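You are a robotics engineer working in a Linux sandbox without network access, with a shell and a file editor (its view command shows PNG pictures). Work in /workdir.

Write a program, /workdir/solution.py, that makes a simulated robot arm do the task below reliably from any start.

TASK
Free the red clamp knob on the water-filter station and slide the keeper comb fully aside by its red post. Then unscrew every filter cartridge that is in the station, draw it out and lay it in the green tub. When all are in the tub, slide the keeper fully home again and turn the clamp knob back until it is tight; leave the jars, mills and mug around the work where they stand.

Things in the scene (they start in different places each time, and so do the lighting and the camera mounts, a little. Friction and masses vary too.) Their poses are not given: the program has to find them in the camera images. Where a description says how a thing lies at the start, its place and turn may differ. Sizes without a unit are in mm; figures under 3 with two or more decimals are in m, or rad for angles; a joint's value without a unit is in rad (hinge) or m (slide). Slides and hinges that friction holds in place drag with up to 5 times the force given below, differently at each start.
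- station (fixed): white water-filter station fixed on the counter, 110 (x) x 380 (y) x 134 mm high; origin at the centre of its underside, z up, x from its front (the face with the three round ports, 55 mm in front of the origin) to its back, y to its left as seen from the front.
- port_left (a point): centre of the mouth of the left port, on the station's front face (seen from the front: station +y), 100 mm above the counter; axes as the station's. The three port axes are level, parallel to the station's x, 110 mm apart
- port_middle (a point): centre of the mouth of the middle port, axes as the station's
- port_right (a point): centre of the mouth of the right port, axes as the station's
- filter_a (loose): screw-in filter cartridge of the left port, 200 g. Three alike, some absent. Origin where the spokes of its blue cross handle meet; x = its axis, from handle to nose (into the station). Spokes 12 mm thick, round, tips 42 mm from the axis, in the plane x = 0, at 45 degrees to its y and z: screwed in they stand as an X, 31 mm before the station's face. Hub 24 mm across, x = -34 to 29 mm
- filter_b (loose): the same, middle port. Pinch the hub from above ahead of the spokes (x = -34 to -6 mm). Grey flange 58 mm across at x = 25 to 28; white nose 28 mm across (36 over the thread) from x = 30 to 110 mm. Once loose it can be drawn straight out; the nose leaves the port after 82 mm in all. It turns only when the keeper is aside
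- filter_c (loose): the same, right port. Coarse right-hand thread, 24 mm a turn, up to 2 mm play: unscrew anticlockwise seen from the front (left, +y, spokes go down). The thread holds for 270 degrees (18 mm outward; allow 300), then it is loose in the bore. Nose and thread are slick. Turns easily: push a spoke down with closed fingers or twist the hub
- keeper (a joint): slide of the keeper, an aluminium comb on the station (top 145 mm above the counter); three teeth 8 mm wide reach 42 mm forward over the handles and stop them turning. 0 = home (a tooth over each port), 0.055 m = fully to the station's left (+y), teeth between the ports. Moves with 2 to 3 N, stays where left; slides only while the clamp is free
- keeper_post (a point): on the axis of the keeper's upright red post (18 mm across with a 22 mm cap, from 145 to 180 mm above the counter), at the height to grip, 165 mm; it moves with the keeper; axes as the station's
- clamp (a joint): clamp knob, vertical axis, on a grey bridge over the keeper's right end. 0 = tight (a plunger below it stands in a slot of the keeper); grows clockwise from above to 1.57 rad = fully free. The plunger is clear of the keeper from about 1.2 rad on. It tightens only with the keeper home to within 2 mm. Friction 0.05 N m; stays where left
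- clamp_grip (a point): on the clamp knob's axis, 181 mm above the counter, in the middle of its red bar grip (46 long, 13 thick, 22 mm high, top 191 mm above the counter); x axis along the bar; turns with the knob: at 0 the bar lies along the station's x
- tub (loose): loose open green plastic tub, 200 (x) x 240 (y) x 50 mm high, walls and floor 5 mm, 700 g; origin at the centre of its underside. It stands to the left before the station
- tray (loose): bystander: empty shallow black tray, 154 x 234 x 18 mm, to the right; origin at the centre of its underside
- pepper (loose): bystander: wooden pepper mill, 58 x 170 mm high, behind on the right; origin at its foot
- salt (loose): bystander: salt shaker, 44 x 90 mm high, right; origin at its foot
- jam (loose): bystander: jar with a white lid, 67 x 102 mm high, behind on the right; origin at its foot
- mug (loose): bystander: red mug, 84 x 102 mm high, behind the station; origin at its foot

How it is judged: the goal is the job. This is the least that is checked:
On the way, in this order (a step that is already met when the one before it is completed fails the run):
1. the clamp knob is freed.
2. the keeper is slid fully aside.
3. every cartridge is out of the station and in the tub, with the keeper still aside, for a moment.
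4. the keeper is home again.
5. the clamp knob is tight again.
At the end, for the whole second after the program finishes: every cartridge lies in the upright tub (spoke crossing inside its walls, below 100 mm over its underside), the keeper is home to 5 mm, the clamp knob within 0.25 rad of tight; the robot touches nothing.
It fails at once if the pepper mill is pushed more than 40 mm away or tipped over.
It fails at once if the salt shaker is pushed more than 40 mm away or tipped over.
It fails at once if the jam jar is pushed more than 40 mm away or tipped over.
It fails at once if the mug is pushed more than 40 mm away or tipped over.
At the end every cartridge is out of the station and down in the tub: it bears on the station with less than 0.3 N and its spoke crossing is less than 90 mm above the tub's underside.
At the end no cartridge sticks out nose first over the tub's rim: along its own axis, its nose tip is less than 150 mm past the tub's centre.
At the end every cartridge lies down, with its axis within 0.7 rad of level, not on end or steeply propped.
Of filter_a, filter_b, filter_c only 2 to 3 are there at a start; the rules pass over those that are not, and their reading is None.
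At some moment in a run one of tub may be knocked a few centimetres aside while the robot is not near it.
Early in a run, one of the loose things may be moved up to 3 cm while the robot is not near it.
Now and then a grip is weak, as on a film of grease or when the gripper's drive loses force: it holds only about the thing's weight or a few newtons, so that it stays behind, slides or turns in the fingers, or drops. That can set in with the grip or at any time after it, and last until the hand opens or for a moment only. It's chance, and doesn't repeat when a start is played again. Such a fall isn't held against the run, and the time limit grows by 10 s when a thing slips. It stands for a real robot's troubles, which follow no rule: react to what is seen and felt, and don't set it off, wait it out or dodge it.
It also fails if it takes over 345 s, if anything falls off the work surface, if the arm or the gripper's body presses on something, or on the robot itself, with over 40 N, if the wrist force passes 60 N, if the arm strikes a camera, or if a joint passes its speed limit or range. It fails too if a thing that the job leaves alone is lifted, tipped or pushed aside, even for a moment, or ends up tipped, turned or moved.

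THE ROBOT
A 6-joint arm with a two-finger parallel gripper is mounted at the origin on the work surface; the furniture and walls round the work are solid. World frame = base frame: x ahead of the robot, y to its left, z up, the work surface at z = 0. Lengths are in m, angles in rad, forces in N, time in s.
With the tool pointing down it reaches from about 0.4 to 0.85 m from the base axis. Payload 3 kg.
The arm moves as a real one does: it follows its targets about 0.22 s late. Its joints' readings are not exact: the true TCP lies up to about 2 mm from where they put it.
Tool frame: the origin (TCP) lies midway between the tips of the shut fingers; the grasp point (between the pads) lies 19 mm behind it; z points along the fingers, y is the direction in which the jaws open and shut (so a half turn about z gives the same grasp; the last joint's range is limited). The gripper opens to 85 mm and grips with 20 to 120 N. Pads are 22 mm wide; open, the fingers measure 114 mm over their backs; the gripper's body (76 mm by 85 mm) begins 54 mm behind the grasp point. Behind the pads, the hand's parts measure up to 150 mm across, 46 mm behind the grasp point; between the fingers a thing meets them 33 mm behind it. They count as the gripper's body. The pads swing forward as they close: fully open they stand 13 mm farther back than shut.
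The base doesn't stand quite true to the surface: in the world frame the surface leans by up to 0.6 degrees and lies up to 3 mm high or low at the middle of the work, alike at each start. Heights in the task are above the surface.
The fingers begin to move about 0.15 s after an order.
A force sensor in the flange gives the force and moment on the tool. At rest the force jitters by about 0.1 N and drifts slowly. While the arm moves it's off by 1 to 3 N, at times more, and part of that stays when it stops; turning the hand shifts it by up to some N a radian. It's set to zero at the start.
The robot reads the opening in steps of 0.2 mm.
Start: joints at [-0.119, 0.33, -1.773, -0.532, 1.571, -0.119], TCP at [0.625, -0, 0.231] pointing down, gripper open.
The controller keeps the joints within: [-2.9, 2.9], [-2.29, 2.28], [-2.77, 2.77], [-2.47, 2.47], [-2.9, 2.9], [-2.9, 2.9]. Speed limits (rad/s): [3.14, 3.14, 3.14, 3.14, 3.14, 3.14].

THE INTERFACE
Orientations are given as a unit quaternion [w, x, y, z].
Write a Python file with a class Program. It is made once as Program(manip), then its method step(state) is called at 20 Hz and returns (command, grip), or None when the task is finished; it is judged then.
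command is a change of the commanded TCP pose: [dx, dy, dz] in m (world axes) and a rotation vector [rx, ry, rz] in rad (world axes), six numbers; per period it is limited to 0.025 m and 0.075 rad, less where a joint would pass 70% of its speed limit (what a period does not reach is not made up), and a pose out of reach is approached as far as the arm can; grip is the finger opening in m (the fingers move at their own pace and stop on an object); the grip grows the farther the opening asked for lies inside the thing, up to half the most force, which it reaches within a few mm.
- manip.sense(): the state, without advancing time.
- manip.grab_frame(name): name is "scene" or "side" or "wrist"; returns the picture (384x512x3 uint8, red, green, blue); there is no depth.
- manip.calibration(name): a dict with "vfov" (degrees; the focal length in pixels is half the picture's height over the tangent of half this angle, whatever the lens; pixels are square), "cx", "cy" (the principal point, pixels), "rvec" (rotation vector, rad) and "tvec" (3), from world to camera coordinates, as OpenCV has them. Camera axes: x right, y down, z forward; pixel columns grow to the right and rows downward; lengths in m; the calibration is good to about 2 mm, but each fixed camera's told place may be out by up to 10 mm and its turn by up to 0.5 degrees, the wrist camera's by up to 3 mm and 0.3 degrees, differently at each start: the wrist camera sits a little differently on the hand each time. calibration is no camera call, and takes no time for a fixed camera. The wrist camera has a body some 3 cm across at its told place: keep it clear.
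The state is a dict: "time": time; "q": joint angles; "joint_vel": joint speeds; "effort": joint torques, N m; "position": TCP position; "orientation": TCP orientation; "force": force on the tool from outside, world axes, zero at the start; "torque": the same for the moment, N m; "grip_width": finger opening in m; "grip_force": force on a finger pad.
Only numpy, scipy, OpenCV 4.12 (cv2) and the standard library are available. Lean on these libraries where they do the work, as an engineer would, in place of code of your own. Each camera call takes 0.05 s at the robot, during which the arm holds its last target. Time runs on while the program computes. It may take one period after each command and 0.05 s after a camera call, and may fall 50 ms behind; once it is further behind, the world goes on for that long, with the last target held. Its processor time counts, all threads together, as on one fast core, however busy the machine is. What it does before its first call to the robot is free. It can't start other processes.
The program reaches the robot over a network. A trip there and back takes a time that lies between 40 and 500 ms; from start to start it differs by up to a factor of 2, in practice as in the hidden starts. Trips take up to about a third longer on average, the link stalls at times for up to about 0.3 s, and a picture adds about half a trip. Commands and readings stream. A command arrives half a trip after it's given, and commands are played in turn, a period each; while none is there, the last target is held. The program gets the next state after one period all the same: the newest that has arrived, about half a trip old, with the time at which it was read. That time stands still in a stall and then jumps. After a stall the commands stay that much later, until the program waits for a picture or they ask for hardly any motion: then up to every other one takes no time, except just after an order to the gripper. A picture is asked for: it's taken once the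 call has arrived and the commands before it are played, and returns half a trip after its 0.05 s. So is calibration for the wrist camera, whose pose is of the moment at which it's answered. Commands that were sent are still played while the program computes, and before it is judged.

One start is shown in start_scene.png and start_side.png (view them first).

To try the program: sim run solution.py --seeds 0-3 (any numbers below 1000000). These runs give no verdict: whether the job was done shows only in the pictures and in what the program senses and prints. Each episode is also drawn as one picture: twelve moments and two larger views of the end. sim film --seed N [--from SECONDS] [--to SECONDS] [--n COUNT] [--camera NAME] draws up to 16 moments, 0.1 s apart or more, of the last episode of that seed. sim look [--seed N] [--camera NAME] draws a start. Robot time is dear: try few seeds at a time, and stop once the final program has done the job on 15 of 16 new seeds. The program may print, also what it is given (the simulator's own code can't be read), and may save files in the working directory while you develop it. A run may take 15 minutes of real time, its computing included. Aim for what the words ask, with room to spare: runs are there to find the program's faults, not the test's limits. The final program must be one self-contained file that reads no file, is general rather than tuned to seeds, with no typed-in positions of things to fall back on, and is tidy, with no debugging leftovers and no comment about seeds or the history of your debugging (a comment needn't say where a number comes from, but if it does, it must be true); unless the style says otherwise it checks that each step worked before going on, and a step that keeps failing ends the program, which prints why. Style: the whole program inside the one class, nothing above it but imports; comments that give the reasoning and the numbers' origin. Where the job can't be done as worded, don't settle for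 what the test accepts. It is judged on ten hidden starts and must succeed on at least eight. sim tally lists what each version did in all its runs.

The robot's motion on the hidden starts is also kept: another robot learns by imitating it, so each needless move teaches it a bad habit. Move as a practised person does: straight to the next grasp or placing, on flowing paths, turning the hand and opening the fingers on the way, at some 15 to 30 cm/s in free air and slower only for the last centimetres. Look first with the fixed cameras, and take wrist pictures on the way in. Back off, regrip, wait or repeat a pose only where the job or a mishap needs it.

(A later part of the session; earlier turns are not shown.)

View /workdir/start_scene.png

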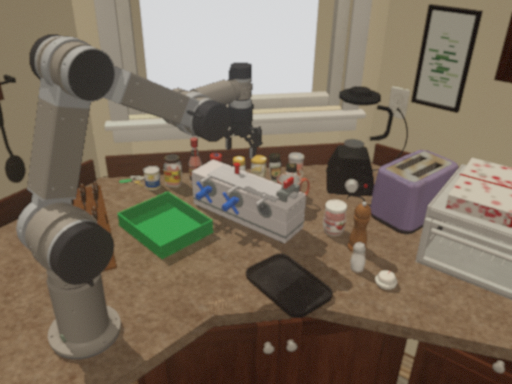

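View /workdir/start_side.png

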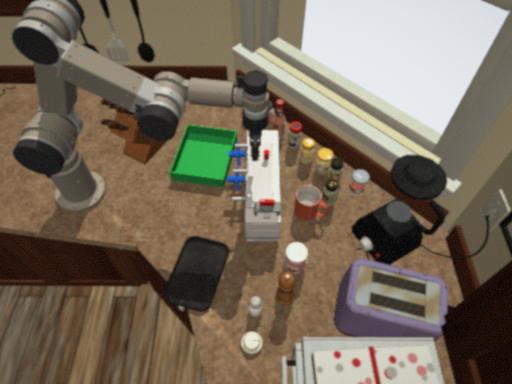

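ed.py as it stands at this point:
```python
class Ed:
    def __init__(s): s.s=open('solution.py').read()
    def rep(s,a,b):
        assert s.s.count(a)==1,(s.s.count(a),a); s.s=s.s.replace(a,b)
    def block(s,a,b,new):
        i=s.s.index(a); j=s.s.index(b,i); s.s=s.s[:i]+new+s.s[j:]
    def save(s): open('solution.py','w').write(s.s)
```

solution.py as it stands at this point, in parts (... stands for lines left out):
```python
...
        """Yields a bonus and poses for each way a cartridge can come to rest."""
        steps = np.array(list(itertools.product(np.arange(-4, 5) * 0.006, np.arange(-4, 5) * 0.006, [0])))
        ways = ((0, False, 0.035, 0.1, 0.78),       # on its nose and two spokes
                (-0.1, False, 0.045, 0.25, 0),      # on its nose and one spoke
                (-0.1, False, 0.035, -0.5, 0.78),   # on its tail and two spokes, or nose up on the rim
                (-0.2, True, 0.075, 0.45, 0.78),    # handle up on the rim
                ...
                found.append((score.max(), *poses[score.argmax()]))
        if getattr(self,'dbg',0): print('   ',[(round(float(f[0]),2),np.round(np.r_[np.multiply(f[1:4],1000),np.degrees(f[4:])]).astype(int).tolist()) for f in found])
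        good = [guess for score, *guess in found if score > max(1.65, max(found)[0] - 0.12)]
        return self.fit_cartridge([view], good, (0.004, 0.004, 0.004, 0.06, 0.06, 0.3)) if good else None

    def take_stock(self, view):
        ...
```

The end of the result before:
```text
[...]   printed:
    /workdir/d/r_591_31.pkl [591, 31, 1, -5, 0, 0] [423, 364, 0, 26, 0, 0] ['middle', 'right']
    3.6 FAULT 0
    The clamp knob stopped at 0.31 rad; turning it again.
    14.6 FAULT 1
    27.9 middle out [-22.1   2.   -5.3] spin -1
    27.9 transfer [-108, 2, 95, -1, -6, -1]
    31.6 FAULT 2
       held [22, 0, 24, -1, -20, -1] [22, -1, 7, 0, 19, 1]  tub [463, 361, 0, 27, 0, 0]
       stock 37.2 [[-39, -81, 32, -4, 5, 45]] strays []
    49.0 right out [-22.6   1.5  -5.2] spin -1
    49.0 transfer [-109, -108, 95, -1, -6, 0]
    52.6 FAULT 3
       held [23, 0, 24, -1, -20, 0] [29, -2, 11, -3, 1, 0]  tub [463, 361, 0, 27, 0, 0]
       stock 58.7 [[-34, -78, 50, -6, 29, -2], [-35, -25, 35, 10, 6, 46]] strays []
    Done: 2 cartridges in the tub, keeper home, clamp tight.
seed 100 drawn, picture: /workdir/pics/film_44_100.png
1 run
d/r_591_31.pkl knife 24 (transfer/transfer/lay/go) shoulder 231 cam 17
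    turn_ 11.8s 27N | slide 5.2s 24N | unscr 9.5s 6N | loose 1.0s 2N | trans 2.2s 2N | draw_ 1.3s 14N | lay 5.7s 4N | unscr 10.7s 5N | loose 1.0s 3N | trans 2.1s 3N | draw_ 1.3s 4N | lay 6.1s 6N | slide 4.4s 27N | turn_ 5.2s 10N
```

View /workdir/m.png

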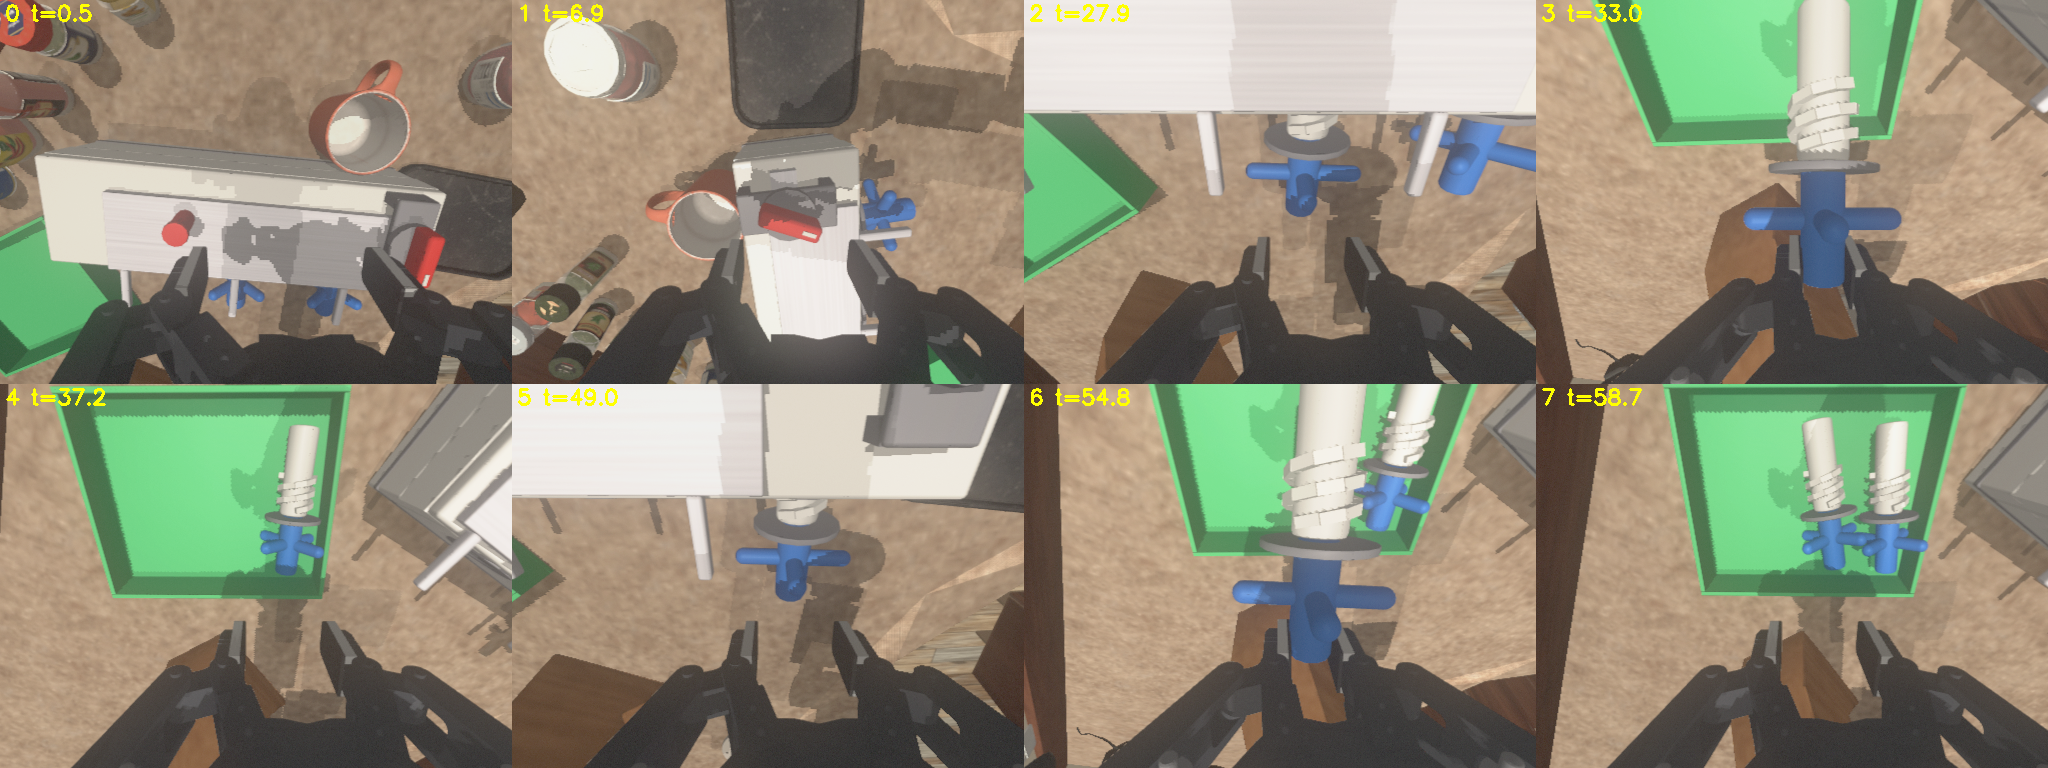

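```bash
cd /workdir && sed -i "/getattr(self,'dbg'/d" solution.py && python3 - <<'E'
from ed import Ed
e=Ed()
e.rep("(-0.1, False, 0.045, 0.25, 0),      #","(-0.15, False, 0.045, 0.25, 0),     #")
e.rep("(0.004, 0.004, 0.004, 0.06, 0.06, 0.3)","(0.004, 0.004, 0.004, 0.06, 0.04, 0.25)")
e.save()
E
awk 'length>120{print FILENAME": "FNR": "length}' solution.py; wc -l solution.py; sed -n 1,345p solution.py
```

```bash
cd /workdir && sed -n '600,$p' solution.py
```

```text
solution.py: 146: 125
solution.py: 955: 121
1112 solution.py
import itertools
from collections import deque, namedtuple

import cv2
import numpy as np
from scipy.optimize import least_squares
from scipy.spatial.distance import cdist
from scipy.spatial.transform import Rotation


class Program:
    """Frees the keeper, moves every cartridge into the tub and locks the keeper again.

    The job is a generator that yields one command per period. A pose is [x, y, z, yaw, pitch, roll]
    in m and rad (turns about z, y, x). The hand's pose has its origin at the TCP, x towards the wrist
    camera and z up the hand, so zero angles point the fingers down; positive pitch leans it forward.
    Shapes are written in mm. A rigid contact builds up about 20 N per mm, faster than the lagging arm
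    can be stopped, so the paths rest on vision and geometry, and force only serves as a last guard.
    """

    DT = 0.05
    FAST = 0.25         # m/s in free air
    TURN_RATE = 1.3     # rad/s, under the controller's 1.5 so that no command is cut short
    TRIES = 4
    MAX_SWING = 0.58    # rad of the first joint; the elbow then passes the wall cabinet's corner by some 15 mm

    # Station frame, from the task text. The places of the post and the knob on the station are not
    # given there and were triangulated from wrist pictures.
    PORTS = {"left": 0.11, "middle": 0.0, "right": -0.11}
    FACE_X, SPOKES_X, AXIS_Z, TRAVEL = -0.055, -0.086, 0.100, 0.055
    POST, KNOB = (0.012, 0.050), (0.012, -0.150)
    KNOB_FREE = 1.57

    LEAD, THREAD = 0.024, 0.018     # advance per turn, and the advance that frees the thread
    NOSE_X = 0.110
    PINCH_X = -0.024                # the leaning 22 mm pads stay 5 mm clear of the spokes
    PINCH_LEAN = 0.25               # unfolds the arm while it draws; more would bring the camera near the post
    PINCH_DEPTH = 0.016             # hub axis behind the fingertips
    OPEN = 0.044                    # 10 mm to spare on either side of the hub
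    CARRY_Z = 0.19                  # a cartridge that droops in the grip still clears the tub's load

    View = namedtuple("View", "image R t f c")

    def __init__(self, manip):
        self.manip = manip
        self.grip = 0.085
        self.mount = np.zeros(6)    # error of the wrist camera's told place and turn, tool frame
        self.shift = {"scene": np.zeros(2), "side": np.zeros(2)}    # error of the fixed cameras, pixels
        self.waiting = []           # ports whose cartridge has not been touched yet
        self.removed = 0            # how many cartridges have been unscrewed
        self.laid = []              # poses of the cartridges in the tub, tub frame
        self.side = 1               # the tub fills from its left (1) or from its right (-1)
        window = np.hanning(9)[1:-1]
        self.window = window / window.sum()
        self.make_shapes()
        self.script = self.job()

    def step(self, state):
        self.state = state
        try:
            return next(self.script, None)
        except RuntimeError as reason:
            print("Stopped:", reason)
            return None

    def job(self):
        self.sent = np.r_[self.state["position"], 0.0, 0.0, 0.0]
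        self.trail = deque(maxlen=len(self.window))
        self.halt()
        yield from self.survey()
        yield from self.turn_knob(0.0, self.KNOB_FREE)
        yield from self.slide_keeper(0.0, self.TRAVEL)
        while self.waiting:
            yield from self.remove_cartridge(self.waiting.pop(0))
        yield from self.slide_keeper(self.TRAVEL, 0.0)
        yield from self.turn_knob(self.KNOB_FREE, 0.0)
        yield from self.tick(len(self.window))
        print(f"Done: {self.removed} cartridges in the tub, keeper home, clamp tight.")

    # ---------------------------------------------------------------- geometry

    @staticmethod
    def turn(pose):
        return Rotation.from_euler("ZYX", pose[3:])

    def place(self, pose, points):
        """Points given in the frame `pose`, expressed in that frame's parent."""
        return np.asarray(points) @ self.turn(pose).as_matrix().T + pose[:3]

    def local(self, pose, points):
        return (np.asarray(points) - pose[:3]) @ self.turn(pose).as_matrix()

    def compose(self, frame, pose):
        return np.r_[self.place(frame, pose[:3]), (self.turn(frame) * self.turn(pose)).as_euler("ZYX")]

    def relative(self, frame, pose):
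        return np.r_[self.local(frame, pose[:3]), (self.turn(frame).inv() * self.turn(pose)).as_euler("ZYX")]

    def at(self, x, y, z, yaw=0.0, pitch=0.0, roll=0.0):
        """World pose of a place on the station; the counter's slight lean is kept out of the angles."""
        return np.r_[self.place(self.station, [x, y, z]), self.station[3] + yaw, pitch, roll]

    def screwed_in(self, port):
        return self.at(self.SPOKES_X, self.PORTS[port], self.AXIS_Z, roll=np.pi / 4)

    def make_shapes(self):
        """Convex point sets for outlines in pictures, and balls (x, y, z, radius) for clearances."""
        ring = np.array([(0, np.cos(a), np.sin(a)) for a in np.arange(16) * np.pi / 8])
        ball = np.array([(np.cos(a), 0, 0) + np.sin(a) * p for a in np.arange(9) * np.pi / 8 for p in ring])
        along = np.array([1, 0, 0])
        hub = np.r_[12 * ring - 34 * along, 12 * ring + 25 * along]
        spokes = [np.r_[6 * ball + 36 * way, 6 * ball - 36 * way] for way in ring[[0, 4]]]
        self.handle_parts = [part / 1000 for part in (hub, *spokes)]
        self.nose_parts = [np.r_[radius * ring + start * along, radius * ring + end * along] / 1000
                           for radius, start, end in ((29, 25, 28), (17, 30, 62), (14, 30, 110))]
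        self.tub_box = np.array(list(itertools.product((-100, 100), (-120, 120), (0, 50)))) / 1000
        self.knob_box = np.array(list(itertools.product((-23, 23), (-6.5, 6.5), (169, 191)))) / 1000

        self.core_balls = np.array([(x, 0, 0, 12) for x in (-22, -8, 8)]
                                   + [(48, 0, 0, 18), (64, 0, 0, 14), (80, 0, 0, 14), (96, 0, 0, 14)]) / 1000
        self.spoke_balls = np.array([(*(r * p), 6) for p in ring[::4] for r in (18, 27, 36)]) / 1000
        rims = [(*(radius * p + x * along), 2) for x, radius in ((26.5, 27), (108, 12), (-32, 10)) for p in ring]
        self.cartridge_balls = np.r_[self.core_balls, self.spoke_balls, np.array(rims) / 1000]

    @staticmethod
    def hand_balls(opening):
        """Pads, finger links, knuckles, body and camera, from the task's sizes and the camera's told place."""
        half = opening * 500
        finger = [(x, half + y, z, 5) for x in (-6, 6) for y in (5, 10) for z in (5, 14, 23, 32)]
        finger += [(-11, half + 9, 50, 8), (11, half + 9, 50, 8), (0, half + 25, 52, 8), (0, 58, 85, 14)]
        rest = [(0, 0, 112, 42), (0, 0, 160, 45), (80, 17, 142, 20)]
        return np.r_[finger, np.multiply(finger, (1, -1, 1, 1)), rest] / 1000

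    def moved(self, pose, balls):
        return np.c_[self.place(pose, balls[:, :3]), balls[:, 3]]

    def box_clearance(self, balls, frame, boxes):
        """Least gap between balls and boxes, each box given by two corners in mm in `frame`."""
        points, boxes = self.local(frame, balls[:, :3])[:, None], np.array(boxes) / 1000
        outside = np.maximum(boxes[:, 0] - points, points - boxes[:, 1])
        distance = np.linalg.norm(np.maximum(outside, 0), axis=2) + np.minimum(outside.max(2), 0)
        return (distance - balls[:, 3:]).min()

    def station_clearance(self, balls):
        """Least gap to the station with its keeper aside, and to the cartridges still screwed in."""
        body, post, clamp = [(-55, -190, 0), (55, 190, 146)], [(0, 92, 0), (24, 118, 181)], [(-32, -176, 0), (55, -125, 192)]
        teeth = [[(-97, y - 4, 130), (-50, y + 4, 146)] for y in (-55, 55, 165)]
        handles = [[(-120, y - 33, 67), (-55, y + 33, 133)] for y in (1000 * self.PORTS[p] for p in self.waiting)]
        return self.box_clearance(balls, self.station, [body, post, clamp, *teeth, *handles])

    def wrist(self, hand):
        """The arm's last two axes meet 227 mm up the hand (fitted to joint readings)."""
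        return self.place(hand, (0, 0, 0.227))

    def overswing(self, hand):
        """How far a hand pose would turn the first joint past its bound; the wrist is 74 mm left of the arm's plane."""
        x, y, _ = self.wrist(hand)
        return np.arctan2(y, x) - np.arcsin(0.074 / np.hypot(x, y)) - self.MAX_SWING

    def within_swing(self, hand):
        """The pose, swung to the right about the base as far as the bound asks."""
        return self.compose(np.array([0, 0, 0, -max(self.overswing(hand), 0), 0, 0]), hand)

    # ---------------------------------------------------------------- motion

    def tick(self, count=1):
        """Commands a 0.35 s running mean of the goal, which joins straight legs into a flowing path."""
        for _ in range(count):
            self.trail.append(self.goal)
            pose = self.window @ np.array(self.trail)
            # At most 15 mm a period, which the controller never cuts short, so `sent` stays true.
            pose = self.sent + (pose - self.sent) * min(1, 0.015 / (np.linalg.norm((pose - self.sent)[:3]) + 1e-9))
            command = np.r_[pose[:3] - self.sent[:3], (self.turn(pose) * self.turn(self.sent).inv()).as_rotvec()]
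            self.sent = pose
            yield command, self.grip

    def go(self, pose, speed=FAST, unless=None):
        """Moves the goal straight to `pose`; stops the arm and returns False as soon as `unless` holds."""
        start, way = self.goal, pose - self.goal
        seconds = max(np.linalg.norm(way[:3]) / speed, np.linalg.norm(way[3:]) / self.TURN_RATE)
        count = max(1, int(np.ceil(seconds / self.DT)))
        for i in range(count):
            self.goal = start + way * (i + 1) / count
            yield from self.tick()
            if unless and unless():
                self.halt()
                return False
        return True

    def halt(self, lift=0.0):
        """Takes back up to 15 mm of what the lagging arm has not yet done; `lift` makes it recoil upwards."""
        back = self.state["position"] - self.sent[:3]
        self.goal = self.sent + np.r_[back * min(1, 0.015 / (np.linalg.norm(back) + 1e-9)), 0, 0, 0]
        if lift:
            self.goal[2] = self.state["position"][2] + lift
        self.trail.extend([self.goal] * len(self.window))

    def hand(self):
        pointing = Rotation.from_quat(self.state["orientation"], scalar_first=True)
        return np.r_[self.state["position"], (pointing * Rotation.from_euler("x", np.pi)).as_euler("ZYX")]

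    def wait(self, seconds, until):
        """Holds the goal until a condition is met, by the robot's clock, which stands still when the link stalls."""
        deadline = self.state["time"] + seconds
        while self.state["time"] < deadline and not until():
            yield from self.tick()

    def lag(self):
        """How far the arm is from its goal; a radian counts as 0.1 m."""
        return np.linalg.norm((self.hand() - self.goal) * (1, 1, 1, 0.1, 0.1, 0.1))

    def arrive(self, within):
        yield from self.wait(1.3, lambda: self.lag() < within)

    def force_guard(self, limit):
        rest = self.state["force"].copy()
        return lambda: np.linalg.norm(self.state["force"] - rest) > limit

    def pinch(self, opening):
        """Closes as the arm covers its last millimetres (the fingers start late) and waits until they stop."""
        yield from self.arrive(0.006)
        self.grip, before = opening, self.state["grip_width"]
        widths = {}

        def stopped():
            widths[self.state["time"]] = self.state["grip_width"]
            latest = list(widths.values())[-3:]
            return len(latest) == 3 and latest[0] < before - 0.001 and np.ptp(latest) < 0.001

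        yield from self.wait(2.0, stopped)

    def release(self, opening):
        """The fingers answer sooner than the arm, so the next move may be ordered 0.15 s after them."""
        self.grip = opening
        yield from self.tick(3)

    def rise(self, height):
        yield from self.go(np.r_[self.goal[:2], max(height, self.goal[2]), self.goal[3:]], 0.2)

    # ---------------------------------------------------------------- pictures

    @staticmethod
    def project(view, points):
        seen = points @ view.R.T + view.t
        return seen[..., :2] / seen[..., 2:] * view.f + view.c

    @staticmethod
    def on_level(view, pixels, height):
        """Where the rays through `pixels` reach a given height."""
        origin, rays = -view.R.T @ view.t, np.c_[(pixels - view.c) / view.f, np.ones(len(pixels))] @ view.R
        return origin + rays * (height - origin[2]) / rays[:, 2:]

    @staticmethod
    def sample(image, pixels, outside=0.0):
        grid = pixels.astype(np.float32).reshape(-1, pixels.shape[-2], 2)
        return cv2.remap(image, grid, None, cv2.INTER_LINEAR, borderValue=outside).reshape(pixels.shape[:-1])

    @staticmethod
    def colour(view, name):
        """Masks from channel ratios, which hold in light and in shadow."""
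        r, g, b = cv2.split(cv2.GaussianBlur(view.image.astype(np.float32), (0, 0), 0.6))
        if name == "red":
            mask = r > 2 * np.maximum(g, b) + 10
        elif name == "green":
            mask = g > 1.25 * np.maximum(r, b) + 5
        elif name == "blue":
            mask = (b > 1.5 * r + 8) & (b > 1.2 * g)
        elif name == "counter":
            mask = (r > g) & (g > b) & (b < 0.74 * r - 4)
        else:
            mask = np.minimum(r, b) > np.maximum(0.74 * np.maximum(r, g), 45)
        return mask.astype(np.uint8)

    @staticmethod
    def outline(mask):
        contours = cv2.findContours(mask, cv2.RETR_LIST, cv2.CHAIN_APPROX_NONE)[0]
        pixels = np.concatenate([c[:, 0] for c in contours if len(c) > 12] + [np.zeros((0, 2), int)])
        return pixels[((pixels > 1) & (pixels < np.array(mask.shape[::-1]) - 2)).all(1)]

    def beyond(self, view, pose, parts, pixels):
        """How many pixels lie between `pixels` and the outline of convex parts; negative inside."""
        gaps, rotation = [], self.turn(pose).as_matrix()
        for part in parts:
            corners = self.project(view, part @ rotation.T + pose[:3])
            hull = corners[cv2.convexHull(corners.astype(np.float32), returnPoints=False)[:, 0]]
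            normal = (np.roll(hull, -1, 0) - hull) @ [[0, -1], [1, 0]]
            normal /= np.linalg.norm(normal, axis=1, keepdims=True)
            gaps.append((pixels @ normal.T - (hull * normal).sum(1)).max(1))
        return np.min(gaps, axis=0)

    @staticmethod
    def prior(error, spread):
        """A prior cut into 25 small residuals, so that a robust loss does not discard it as an outlier."""
        return np.tile(error / spread / 5, 25)

    def told_view(self, name):
        image, told = self.manip.grab_frame(name), self.manip.calibration(name)
        focal = 0.5 * image.shape[0] / np.tan(np.radians(told["vfov"]) / 2)
        return self.View(image, Rotation.from_rotvec(told["rvec"]).as_matrix(), np.array(told["tvec"]),
                         focal, np.array([told["cx"], told["cy"]]) + self.shift.get(name, 0))

    def mounted(self, image, mount, rotation, position):
        """The wrist camera's view for a given mount error and tool pose."""
        R = self.lens.R @ cv2.Rodrigues(-mount[3:])[0] @ rotation.T
        centre = rotation @ (mount[:3] - self.lens.R.T @ self.lens.t) + position
        return self.lens._replace(image=image, R=R, t=-R @ centre)

    def wrist_view(self):
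        """The hand may still be creeping; the picture is about 0.075 s older than the state that follows it."""
        before = self.state
        image = self.manip.grab_frame("wrist")
        self.state = after = self.manip.sense()
        share = 0.075 / max(after["time"] - before["time"], 0.15)
        first, second = (Rotation.from_quat(s["orientation"], scalar_first=True) for s in (before, after))
        rotation = Rotation.from_rotvec(share * (first * second.inv()).as_rotvec()) * second
        position = after["position"] + share * (before["position"] - after["position"])
        return self.mounted(image, self.mount, rotation.as_matrix(), position)

    def hand_in(self, view):
        """The hand's pose at the moment of a wrist picture."""
        camera = self.mounted(None, self.mount, np.diag([1, -1, -1]), np.zeros(3))
        return np.r_[view.R.T @ (camera.t - view.t), Rotation.from_matrix(view.R.T @ camera.R).as_euler("ZYX")]

    # ---------------------------------------------------------------- finding the station

    def survey(self):
        """Finds the station, the cartridges and the tub, normally without moving."""
        for _ in range(self.TRIES):
            views = [self.told_view(name) for name in (*self.shift, "wrist")]
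            state = self.manip.sense()
            rotation = Rotation.from_quat(state["orientation"], scalar_first=True).as_matrix()
            position = state["position"]
            wrist = views[-1]
            self.lens = wrist._replace(R=wrist.R @ rotation, t=wrist.R @ position + wrist.t)
            self.station = self.guess_station(views)
            if self.fit_station(wrist.image, rotation, position):
                break
            yield from self.go(self.at(-0.04, 0.0, 0.26))
            yield from self.arrive(0.001)
        else:
            raise RuntimeError("the station cannot be found in the pictures")
        self.shift = {name: self.align(view) for name, view in zip(self.shift, views)}
        fixed = [view._replace(c=view.c + shift) for view, shift in zip(views, self.shift.values())]
        views = fixed + [self.mounted(wrist.image, self.mount, rotation, position)]
        self.waiting = [port for port in self.PORTS if np.median([self.blueness(v, port) for v in views]) > 0.3]
```

```text
            yield bonus, np.c_[places[i], angles[j]]

        # In a port it hangs over the lower lip; the white station behind the nose costs it 0.6 of the score.
        ports = [y for port, y in self.PORTS.items() if port not in self.waiting]
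        y, out, droop, roll = np.array(list(itertools.product(
            ports, np.arange(0.035, 0.11, 0.005), np.arange(0.05, 0.65, 0.08), np.arange(4) * np.pi / 8))).T
        places = np.c_[self.FACE_X - out * np.cos(droop), y, self.AXIS_Z - 0.003 - out * np.sin(droop)]
        yield 0.1, np.c_[self.place(self.station, places), np.full(len(y), self.station[3]), -droop, roll]

    def find_cartridge(self, view, known):
        """The clearest cartridge in a wrist picture besides the `known` ones, lying anyhow; None if there is none.

        Scores a blue-and-white template (at best 2.6); what the fingers or other cartridges hide counts half.
        """
        spots = self.blue_spots(view, known, 3.5)[:4]
        if not len(spots):
            return None
        hidden = (self.covered(view, known) > 0) | (view.image.max(2) < 40)
        maps = {name: cv2.GaussianBlur(np.where(hidden, 0.5, self.colour(view, name)).astype(np.float32), (0, 0), 2)
                for name in ("blue", "white")}
        sides = np.array([(0.7, -0.7), (-0.7, 0.7)])    # level, across a cartridge that lies on two spokes
        template = [("blue", 0.7, self.spoke_balls[2::3, :3] * 1000),
                    ("blue", 0.6, [(-28, 0, 0), (-15, 0, 0), (0, 0, 0)]),
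                    ("blue", -0.2, [(-44, 0, 0)]),
                    ("white", 1.3, [(x, *side) for x in (40, 55, 80, 103) for side in 10 * sides]),
                    ("white", -0.6, [(122, 0, 0)] + [(x, *side) for x in (80, 100) for side in 21 * sides])]
        found = []
        for score, poses in self.likely_poses(view, spots):
            if len(poses):
                turns = Rotation.from_euler("ZYX", poses[:, 3:]).as_matrix()
                for name, weight, points in template:
                    points = poses[:, None, :3] + (turns @ np.transpose(points) / 1000).transpose(0, 2, 1)
                    score = score + weight * self.sample(maps[name], self.project(view, points), 0.5).mean(1)
                found.append((score.max(), *poses[score.argmax()]))
        good = [guess for score, *guess in found if score > max(1.65, max(found)[0] - 0.12)]
        return self.fit_cartridge([view], good, (0.004, 0.004, 0.004, 0.06, 0.04, 0.25)) if good else None

    def take_stock(self, view):
        """Looks for the removed cartridges in and around the tub; notes those that lie well, returns the others."""
        waiting, poses = [self.screwed_in(port) for port in self.waiting], []
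        while len(poses) < self.removed and (pose := self.find_cartridge(view, waiting + poses)) is not None:
            poses.append(pose)
        self.laid = [self.relative(self.tub, pose) for pose in poses if self.lies_in_tub(pose)]
        return [pose for pose in poses if not self.lies_in_tub(pose)]

    # ---------------------------------------------------------------- clamp knob and keeper

    def knob_angle(self, view):
        pixels = self.outline(self.colour(view, "red"))
        centre = self.project(view, self.place(self.station, (*self.KNOB, 0.18)))
        pixels = pixels[np.linalg.norm(pixels - centre, axis=1) < 60]
        if len(pixels) < 40:
            raise RuntimeError("the clamp knob cannot be seen")
        angles = np.linspace(0, self.KNOB_FREE, 31)
        gaps = [self.beyond(view, self.at(*self.KNOB, 0, -a), [self.knob_box], pixels) for a in angles]
        return angles[np.minimum(np.abs(gaps), 3).sum(1).argmin()]

    def turn_knob(self, angle, end):
        """Turns the bar between jaws set 1.5 mm wider than it, like a spanner, until the stop is felt.

        Clamped, the bar would drag the stiff arm round with it by whatever the two axes are apart.
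        """
        height, jaws = 0.175, 0.0145    # the fingertips stay 6 mm above the knob's disc
        way = 1 if end else -1
        past = end + 0.12 * way         # 0.07 rad of play in the jaws, and the rest seats the knob

        def twist():
            return way * (self.state["torque"][2] - rest)

        for _ in range(self.TRIES):
            self.grip = 0.034
            yield from self.go(self.at(*self.KNOB, 0.215, -angle))
            yield from self.go(self.at(*self.KNOB, 0.205, -angle), 0.05)
            yield from self.go(self.at(*self.KNOB, height, -angle), 0.1)
            rest = self.state["torque"][2]
            yield from self.pinch(jaws)
            yield from self.go(self.at(*self.KNOB, height, -past))
            seated = max(twist(), 0.05) + 0.15
            yield from self.wait(1.2, lambda: twist() > seated and abs(self.hand()[3] - self.goal[3]) < 0.1)
            turned = twist() > seated and self.state["grip_width"] < jaws + 0.002
            yield from self.release(0.036 if turned else 0.06)
            yield from self.go(self.at(*self.KNOB, 0.22, -past), 0.15)
            if not turned:
                yield from self.arrive(0.002)
                angle = self.knob_angle(self.wrist_view())
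            if turned or abs(angle - end) < 0.08:
                return
            print(f"The clamp knob stopped at {angle:.2f} rad; turning it again.")
        raise RuntimeError("the clamp knob will not turn")

    def slide_keeper(self, slide, end):
        """Sets the open jaws astride the post and pushes it with one pad until the stop is felt.

        Clamping the post would tie the stiff arm to the slide, and every 0.1 mm by which the path dips
        would load the wrist; a pad that only pushes can slip up and down.
        """
        x, y = self.POST
        way, height, opening = np.sign(end - slide), 0.159, 0.036    # the cap meets the pad's middle

        def push():
            return -way * self.turn(self.station).inv().apply(self.state["force"] - rest)[1]

        def lead(width):
            """How far the TCP runs ahead of the post; shut on its 22 mm cap, the jaws read 21 mm."""
            return way * (width - 0.021) / 2

        def reached():
            return self.local(self.station, self.state["position"])[1] - y - lead(self.state["grip_width"])

        for _ in range(self.TRIES):
            self.grip = opening
            yield from self.go(self.at(x, y + slide, 0.215))
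            yield from self.go(self.at(x, y + slide, 0.203), 0.06)
            yield from self.go(self.at(x, y + slide, height), 0.12)
            yield from self.arrive(0.02)
            rest = self.state["force"].copy()
            stop = y + end + lead(opening)
            yield from self.go(self.at(x, stop, height), 0.08)
            # Sideways the arm yields about 0.3 mm per N: make up for the drag, plus 1.5 mm to meet the stop.
            sliding = push()
            past = 0.0015 + 0.0003 * np.clip(sliding, 2, 16)
            for _ in range(3):
                yield from self.go(self.at(x, stop + way * past, height), 0.02)
                yield from self.wait(0.9, lambda: way * (end - reached()) < 0.002 and push() > sliding + 3)
                if push() > sliding + 2:
                    break
                past += 0.0012
            slide, felt = reached(), push() > sliding + 2
            yield from self.release(max(0.056, self.state["grip_width"]))
            yield from self.go(self.at(x, y + slide + lead(opening), 0.218), 0.2)
            if felt and way * (end - slide) < 0.003:
                return
            print(f"The keeper stopped at {slide * 1000:.0f} mm; pushing it again.")
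        raise RuntimeError("the keeper will not slide to its stop")

    # ---------------------------------------------------------------- cartridges

    def remove_cartridge(self, port):
        pose = yield from self.loosen(port)
        self.removed += 1
        for _ in range(self.TRIES + 2):
            if pose is not None and (yield from self.transfer(pose)) and self.tub_holds_all():
                return
            print(f"The {port} cartridge is not seen lying in the tub; looking for it.")
            pose = yield from self.search()
            if pose is None:
                return
        raise RuntimeError(f"the {port} cartridge cannot be brought into the tub")

    def unscrew(self, y, advance, strokes):
        """Sweeps the upright spoke over to the left with shut fingers, a quarter turn a stroke.

        Twisting the hub is no good here: the teeth and the next handle leave the hand little room to roll.
        The rubber pads lock on a spoke's round tip, so the fingers go down beside it, 31 mm right of the
        axis and 5 mm short of the tooth there, and push on its shank. The first stroke finds an X and
        starts between its upper spokes, so four strokes make 45 + 3 * 90 degrees, less the play.
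        Points are in mm left of and above the port's axis, and allow for the corners that the lag cuts.
        """
        blocked = None

        def to(turned, left, up, speed):
            x = self.SPOKES_X - min(advance + self.LEAD * turned / 360, self.THREAD + 0.004)
            if not (yield from self.go(self.at(x, y + left / 1000, self.AXIS_Z + up / 1000), speed, blocked)):
                raise InterruptedError

        self.grip = 0.0
        fresh = advance < self.LEAD / 16
        try:
            yield from to(0, 8 if fresh else -20, 90, self.FAST)
            blocked = self.force_guard(20)
            for stroke in range(strokes):
                upright = 90 * stroke - 45 * fresh
                if upright < 0:
                    yield from to(0, 7, 55, 0.12)
                    yield from to(0, 7, 22, 0.09)
                else:
                    yield from to(upright, -31, 57, 0.16)
                    yield from to(upright, -31, 16, 0.12)
                    yield from self.tick(3)
                    yield from to(upright + 50, 10, 20, 0.09)
                yield from to(upright + 70, 22, 13, 0.07)
                yield from to(upright + 90, *((23, 1) if upright < 180 else (26, -3)), 0.05)
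                yield from self.tick(3)
                yield from to(upright + 90, 22, 57, 0.16)
        except InterruptedError:
            print("The fingers caught on a spoke; backing off.")
            yield from self.rise(self.at(0, y, self.AXIS_Z + 0.06)[2])

    def loosen(self, port):
        """Unscrews a cartridge until a picture shows that its thread is free; returns its pose, or None if it fell."""
        y, advance, strokes = self.PORTS[port], 0.0, 4
        for _ in range(self.TRIES):
            yield from self.unscrew(y, advance, strokes)
            self.grip = self.OPEN
            yield from self.go(self.at(self.SPOKES_X - self.THREAD + self.PINCH_X, y, 0.155, 0, self.PINCH_LEAN), 0.15)
            yield from self.arrive(0.008)
            # In the play of the bore the handle sags, by some 5 mm once the thread is free.
            guesses = [self.at(self.SPOKES_X - out, y, self.AXIS_Z - out / 4, pitch=-3 * out, roll=roll)
                       for out, roll in ((0.020, 0), (0.012, np.pi / 4), (0.003, 0))]
            pose = self.fit_cartridge([self.wrist_view()], guesses, (0.01, 0.002, 0.0005, 0.02, 0.02, 0.5))
            if pose is None:
                return None
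            advance = self.SPOKES_X - self.local(self.station, pose[:3])[0]
            if advance > self.THREAD - 0.001:
                return pose
            print(f"The {port} cartridge is only {advance * 1000:.0f} mm out; turning on.")
            strokes = int(np.ceil((self.THREAD + 0.001 - advance) / (self.LEAD / 4)))
        raise RuntimeError(f"the {port} cartridge will not unscrew")

    def nose_in_port(self, pose):
        x, y, z = self.local(self.station, self.place(pose, (self.NOSE_X, 0, 0)))
        return x > self.FACE_X and abs(y) < 0.13 and z > self.AXIS_Z - 0.03

    def lies_in_tub(self, pose):
        crossing, nose = self.local(self.tub, self.place(pose, [(0, 0, 0), (self.NOSE_X, 0, 0)]))
        return bool((np.abs(crossing) < (0.09, 0.11, 0.08)).all() and (np.abs(nose[:2]) < (0.11, 0.13)).all()
                    and abs(np.sin(pose[4])) < np.sin(0.62))    # on its tail and two spokes it stands at 0.55

    def others(self):
        return [self.compose(self.tub, pose) for pose in self.laid] + [self.screwed_in(p) for p in self.waiting]

    def grasp(self, pose, x, angles, depth):
        hand = np.r_[self.place(pose, (x, 0, 0)), angles]
        return np.r_[self.place(hand, (0, 0, -depth)), angles]

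    def choose_grasp(self, pose):
        """For a cartridge out of its port: the grasp that clears everything and does not cramp the arm."""
        walls = [[(x, -120, 0), (x + 5, 120, 50)] for x in (-100, 95)]
        walls += [[(-100, y, 0), (100, y + 5, 50)] for y in (-120, 115)] + [[(-900, -900, -50), (900, 900, 5)]]
        things = np.concatenate([self.moved(pose, self.spoke_balls - (0, 0, 0, 0.002))]
                                + [self.moved(other, self.cartridge_balls) for other in self.others()])
        opened, closed = self.hand_balls(self.OPEN), self.hand_balls(0.024)
        options = []
        for x, flip, pitch, roll in itertools.product((-0.022, -0.026, 0.075), (0, np.pi),
                                                      (0, 0.25, 0.45, -0.25, -0.45), (0, 0.3, 0.6, -0.3, -0.6)):
            yaw = (pose[3] + flip + np.pi) % (2 * np.pi) - np.pi
            hand = self.grasp(pose, x, (yaw, pitch, roll), 0.013)    # shallow: the tips stay above the tray's rim
            # The last joint must reach the yaw, and the wrist should stay 0.53 m out, clear of the shoulder.
            wrist = np.linalg.norm(self.wrist(hand)[:2])
            if abs(yaw) > 2.2 or wrist < min(0.5, np.linalg.norm(hand[:2]) - 0.01) or self.overswing(hand) > 0:
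                continue
            balls = self.moved(hand, np.concatenate([closed] + [opened + (0, 0, up, 0) for up in (0, 0.025, 0.05)]))
            gap = min(self.station_clearance(balls), self.box_clearance(balls, self.tub, walls),
                      (cdist(balls[:, :3], things[:, :3]) - balls[:, 3:] - things[:, 3]).min())
            cost = 4 * max(0.53 - wrist, 0) + 6 * abs(x + 0.022) + 0.1 * (flip > 0) + 0.1 * np.hypot(pitch, roll)
            if gap > -0.002:
                options.append((cost - 150 * min(gap, 0.005), hand.tolist()))
        if not options:
            raise RuntimeError("a cartridge lies where the hand has no room to grip it")
        return np.array(min(options)[1])

    def transfer(self, pose):
        """Takes a cartridge from `pose` to the tub; returns False if it was lost on the way."""
        ported = self.nose_in_port(pose) and pose[4] > -0.2
        if ported:
            hand = self.grasp(pose, self.PINCH_X, (self.station[3], self.PINCH_LEAN, 0), self.PINCH_DEPTH)
        else:
            hand = self.choose_grasp(pose)
            yield from self.go(np.r_[self.place(hand, (0, 0, 0.1)), hand[3:]])
            yield from self.arrive(0.002)
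            closer = self.fit_cartridge([self.found_in, self.wrist_view()], [pose], (0.01, 0.01, 0.01, 0.2, 0.2, 0.3))
            pose = pose if closer is None else closer
            hand = self.choose_grasp(pose)
        self.grip = self.OPEN
        above = np.r_[self.place(hand, (0, 0, 0.055)), hand[3:]]
        if np.linalg.norm(above[:2] - self.goal[:2]) > 0.015 or not ported:
            yield from self.go(above, 0.15)
            yield from self.arrive(0.008)
        else:
            yield from self.go(above, 0.1)
        if not (yield from self.go(hand, 0.12 if ported else 0.05, self.force_guard(15))):
            return False
        yield from self.pinch(0.010)
        held = self.relative(hand, pose)
        leave = self.draw_out(pose) if self.nose_in_port(pose) else self.pick_up(pose)
        return not self.lost() and (yield from leave) and (yield from self.lay(held))

    def lost(self):
        """The fingers are asked for 10 mm, so they close well past the 24 mm hub once it is gone."""
        return self.state["grip_width"] < 0.017

    def shifted(self, pose, away, up):
        """A pose moved away from the station's face and up."""
        return pose + (-away * np.cos(self.station[3]), -away * np.sin(self.station[3]), up, 0, 0, 0)

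    def draw_out(self, pose):
        """Draws the nose clear of the port and, while lifting, of the teeth, which reach 42 mm forward."""
        start, stuck = self.goal, self.force_guard(25)
        inside = self.local(self.station, self.place(pose, (self.NOSE_X, 0, 0)))[0] - self.FACE_X
        sag = 0.005 if pose[4] > -0.1 else 0.0    # taken out, so that a level nose runs free in the bore

        def weak():
            """While the bore still carries the cartridge, a failing grip can be renewed without a drop."""
            return self.lost() or stuck() or self.state["grip_force"] < 15

        lifted = np.r_[self.shifted(start, inside + 0.052, 0)[:2], 0.165, start[3], start[4] + 0.15, start[5]]
        return ((yield from self.go(self.shifted(start, 0.008, 0.6 * sag), 0.025, weak))
                and (yield from self.go(self.shifted(start, max(inside - 0.025, 0.008), sag), 0.12, weak))
                and (yield from self.go(self.shifted(start, inside + 0.018, sag), 0.12, self.lost))
                and (yield from self.go(lifted, self.FAST, self.lost)))

    def pick_up(self, pose):
        """Lifts a fallen cartridge, backing out from under the teeth and handles as far as it must."""
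        start = self.goal
        balls = np.r_[self.moved(pose, self.cartridge_balls), self.moved(start, self.hand_balls(0.024))]
        room = min(0.006, self.station_clearance(balls) - 0.001)

        def free(away, height):
            steps = [np.r_[self.shifted(np.zeros(6), away, up)[:3], 0] for up in np.linspace(0, height, 8)]
            return self.station_clearance(np.concatenate([balls + step for step in steps])) > room

        first = next((up for up in (0.06, 0.04, 0.02) if free(0, up)), 0.005)
        back = next((away for away in np.arange(7) * 0.02 if free(away, 0.15)), 0.14)
        return ((yield from self.go(self.shifted(start, 0, first), 0.1, self.lost))
                and (yield from self.go(self.shifted(start, back, first), 0.12, self.lost))
                and (yield from self.go(self.shifted(start, back, 0.18 - start[2]), 0.2, self.lost)))

    def rest_height(self, balls, things, margin):
        """How high balls in the tub's frame must be set to clear other balls, and the floor and rim by 2 mm."""
        on_rim = (np.abs(balls[:, :2]) + balls[:, 3:] + margin / 2 > (0.095, 0.115)).any(1)
        height = (np.where(on_rim, 0.052, 0.007) + balls[:, 3] - balls[:, 2]).max()
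        overlap = (balls[:, 3:] + things[:, 3] + margin) ** 2 - cdist(balls[:, :2], things[:, :2]) ** 2
        over = things[:, 2] + np.sqrt(np.maximum(overlap, 0)) - balls[:, 2:3]
        return over[overlap > 0].max(initial=height)

    def swung(self, held, angle):
        """A cartridge's pose in the hand after it has pivoted between the pads."""
        pivot = np.r_[self.place(held, self.local(held, (0, 0, self.PINCH_DEPTH)) * (1, 0, 0)), 0, 0, 0]
        return self.compose(pivot + (0, 0, 0, 0, angle, 0), held - pivot)

    @staticmethod
    def droop(held, pitch):
        """How far a cartridge is to pivot as it lies down; at 0.3 rad its nose and its low spoke land together.

        One that hangs straight down cannot be levered back, so it is stood on its nose and topples.
        """
        return max(held[4] + pitch - 0.3, 0) if np.cos(held[3]) > 0 and held[4] < 1.3 else 0

    def lay_options(self, held, angles):
        """Places across the tub for given hand angles, the best first: (cost, piled, hand pose at release)."""
        hand, droop = np.r_[0, 0, 0, angles], self.droop(held, angles[1])
        last = self.compose(hand, self.swung(held, -droop))
        cartridge = self.moved(last, self.cartridge_balls)
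        if last[4] > 0.7:
            # It needs room to topple, and its nose is let go about 1 cm up, as it would not yield on contact.
            toppled = np.r_[0, 0, 0, last[3], 0.2, np.pi / 4]
            toppled[:3] = self.place(last, (self.NOSE_X, 0, 0)) - self.place(toppled, (self.NOSE_X, 0, 0))
            cartridge = np.r_[cartridge, self.moved(toppled, self.cartridge_balls)]
        balls = np.r_[cartridge, self.moved(hand, self.hand_balls(self.OPEN))]
        things = np.concatenate([self.moved(pose, self.cartridge_balls) for pose in self.laid] + [np.zeros((0, 4))])
        low, high = (cartridge[:, :2] - cartridge[:, 3:]).min(0), (cartridge[:, :2] + cartridge[:, 3:]).max(0)
        play = np.array([0.089, 0.107]) - (high - low) / 2    # 6 and 8 mm inside the walls
        trail = 0.015 * (droop > 0.15)
        floor, aim = (balls[:, 3] - balls[:, 2]).max() + 0.007, self.side * (0.06 - 0.06 * len(self.laid))
        options = []
        for x, y in itertools.product(np.arange(play[0] - trail, -play[0], -0.009), np.arange(-play[1], play[1], 0.004)):
            offset = np.r_[(x, y) - (low + high) / 2, 0, 0]
            height = self.rest_height(balls + offset, things, 0.003)
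            cost = height + 0.3 * self.rest_height(balls + offset, things, 0.009) + 0.05 * abs(y - aim) - 0.03 * x
            options.append((cost - 1.3 * floor, height > floor + 0.008, np.r_[offset[:2], height, angles]))
        return sorted(options, key=lambda option: option[0])

    def plan_lay(self, held):
        """The hand's poses from touching down to letting go, at a free place in the tub.

        The hand leans forward by up to 30 degrees: that keeps the arm's wrist away from its shoulder and
        above the things that stand near the base. It also rolls until the spokes stand 10 degrees past
        upright, so that each cartridge tips towards the side already filled and the free room stays in one
        piece. A tub far to the left fills from the right, since rolling that way draws the elbow off the wall.
        """
        if not self.laid:
            leftmost = self.compose(self.tub, np.array([-0.057, 0.06, 0.04, 0, 0.52, -0.17]))
            self.side = 1 if self.overswing(leftmost) < -0.01 else -1
        spin = (held[5] + np.pi / 4) % (np.pi / 2) - np.pi / 4
        tipping = -self.side * np.clip(0.17 + self.side * spin, 0, 0.25) if abs(spin) < 0.3 and abs(held[3]) < 1 else 0
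        if self.side > 0:
            choices = [(0, pitch, tipping) for pitch in (0.52, 0.44, 0.36, 0.28)]
        else:
            choices = [(0, 0.52, roll) for roll in (tipping, 0.25, 0.35, 0.5)]
        # Turned across the tub, the hand keeps its forward lean by rolling.
        choices += [(yaw, 0.3 + 0.22 * np.cos(yaw), 0.45 * np.sin(yaw)) for yaw in (0.4, -0.4, 0.9, -0.9, 1.5, -1.5)]

        def candidates():
            """The hand's angles yield first; only if none will do is the cartridge put in a worse place."""
            worse = []
            for angles in choices:
                options = self.lay_options(held, angles)
                yield from (down for cost, piled, down in options if cost < options[0][0] + 0.001 and not piled)
                worse += options
            yield from (down for _, _, down in sorted(worse, key=lambda option: option[0]))

        for down in candidates():
            path = self.landing(self.compose(self.tub, down), held)
            if self.way_is_clear(path[0], path[-1], held):
                return path
        raise RuntimeError("the hand cannot reach into the tub")

    def landing(self, down, held):
        """The way to the release pose for a cartridge that a slip has left hanging nose down.

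        Set straight down it would jam. So the hand comes in more upright, lands the nose and draws back
        in an arc, trailing the nose by 15 mm, while the hub pivots in the pads.
        """
        droop = self.droop(held, down[4])
        if droop < 0.15:
            return [down]

        def nose(hand, share):
            return self.place(self.compose(hand, self.swung(held, -share * droop)), (self.NOSE_X, 0, 0))

        path = []
        for share in np.linspace(0, 1, 7):
            hand = down - (0, 0, 0, 0, (1 - share ** 2) * min(droop, down[4] - 0.1), 0)
            ahead = np.r_[0.015 * (1 - share) * np.array([np.cos(down[3]), np.sin(down[3])]), 0.006 * (share == 0)]
            path.append(hand + np.r_[nose(down, 1) + ahead - nose(hand, share), 0, 0, 0])
        return path

    def way_is_clear(self, touch, down, held):
        """The station's teeth and handles can overhang the tub: checks the way down and the way out."""
        if self.overswing(down) > 0:
            return False
        hand = self.hand_balls(self.OPEN)
        loaded = self.moved(touch, np.r_[hand, self.moved(held, self.cartridge_balls)])
        swept = [loaded + (0, 0, up, 0) for up in np.arange(6) * 0.02]
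        swept += [self.moved(down, hand + (0, 0, out, 0)) for out in (0, 0.025, 0.05)]
        return self.station_clearance(np.concatenate(swept)) > 0.008

    def hover(self, hand, pitch):
        """The pose above a place in the tub from which the wrist camera overlooks the whole tub."""
        return self.within_swing(np.r_[hand[:2], self.CARRY_Z, hand[3], pitch, 0])

    def lay(self, held):
        """Carries the cartridge over the tub, checks both in a picture, lays it down and lifts the hand."""
        if not (yield from self.go(self.hover(self.plan_lay(held)[-1], 0.4), self.FAST, self.lost)):
            return False
        yield from self.arrive(0.015)
        view = self.wrist_view()
        if self.lost():
            return False
        self.update_tub(view)
        path = self.plan_lay(self.seen_in_hand(view, held))
        pressing = self.force_guard(20)

        def mishap():
            return self.lost() or pressing()

        # It is over the free place before its nose passes the rim.
        legs = [(self.shifted(path[0], 0, 0.065), 0.2), (self.shifted(path[0], 0, 0.015), 0.16)]
        for pose, speed in legs + [(pose, 0.06) for pose in path]:
            if not (yield from self.go(pose, speed, mishap)):
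                break
        yield from self.wait(1.3, lambda: self.lag() < 0.009 or mishap())    # the fingers let go 0.25 s later
        if self.lost():
            self.halt(lift=0.03)    # the empty fingers must not come down on what they dropped
        elif pressing():
            self.halt()
        yield from self.release(self.OPEN)
        yield from self.go(np.r_[self.place(self.goal, (0, 0, 0.05)), self.goal[3:]], 0.15)
        yield from self.go(self.hover(self.goal, 0.15))
        yield from self.arrive(0.02)
        return True

    def tub_holds_all(self):
        view = self.wrist_view()
        self.update_tub(view)
        self.take_stock(view)
        return len(self.laid) == self.removed

    def seen_in_hand(self, view, held):
        """The cartridge's pose in the hand now: in a weak grip it may have slid or swung nose down."""
        hand, swings = self.hand_in(view), np.arange(6) * 0.36 * np.sign(np.cos(held[3]))
        guesses = [self.compose(hand, self.swung(held, swing)) for swing in swings]
        pose = self.fit_cartridge([view], guesses, (0.004, 0.002, 0.004, 0.08, 0.15, 0.12))
        return held if pose is None else self.relative(hand, pose)

    def look_at(self, spot):
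        """A wrist picture from 0.22 m up with the spot in the open, ahead of the fingers."""
        reach = np.array(spot[:2]) - (0.03, 0)
        reach *= max(1, 0.4 / np.linalg.norm(reach))
        yield from self.go(self.within_swing(np.r_[reach, 0.22, 0, 0, 0]))
        yield from self.arrive(0.002)
        self.found_in = self.wrist_view()
        self.update_tub(self.found_in)
        return self.found_in

    def search(self):
        """Looks for a lost cartridge where it left the hand, in the tub, and where the fixed cameras see blue.

        Returns its pose, or None if it turns out to lie in the tub.
        """
        here = self.place(self.hand(), (0.03, 0, 0))
        yield from self.release(self.OPEN)
        yield from self.rise(0.17)
        if not self.over_tub(here):
            pose = self.find_cartridge((yield from self.look_at(here)), self.others())
            if pose is not None and not self.over_tub(pose[:3]):
                return pose

        strays = self.take_stock((yield from self.look_at(self.tub)))
        if strays or len(self.laid) == self.removed:
            return strays[0] if strays else None

        spots = self.blue_places(map(self.told_view, self.shift))
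        spots = spots[~self.over_tub(spots) & (np.linalg.norm(spots - here, axis=1) < 0.35)
                      & (cdist(spots, self.scenery).min(1, initial=1) > 0.02)]
        for spot in sorted(spots, key=lambda spot: np.linalg.norm(spot - here))[:self.TRIES]:
            pose = self.find_cartridge((yield from self.look_at(spot)), self.others())
            if pose is not None and not self.over_tub(pose[:3]):
                return pose
        if not self.over_tub(here):
            raise RuntimeError("a cartridge was dropped and cannot be found")
        print("It left the hand over the tub and is nowhere outside; how it lies among the others cannot be seen.")
        return None
```

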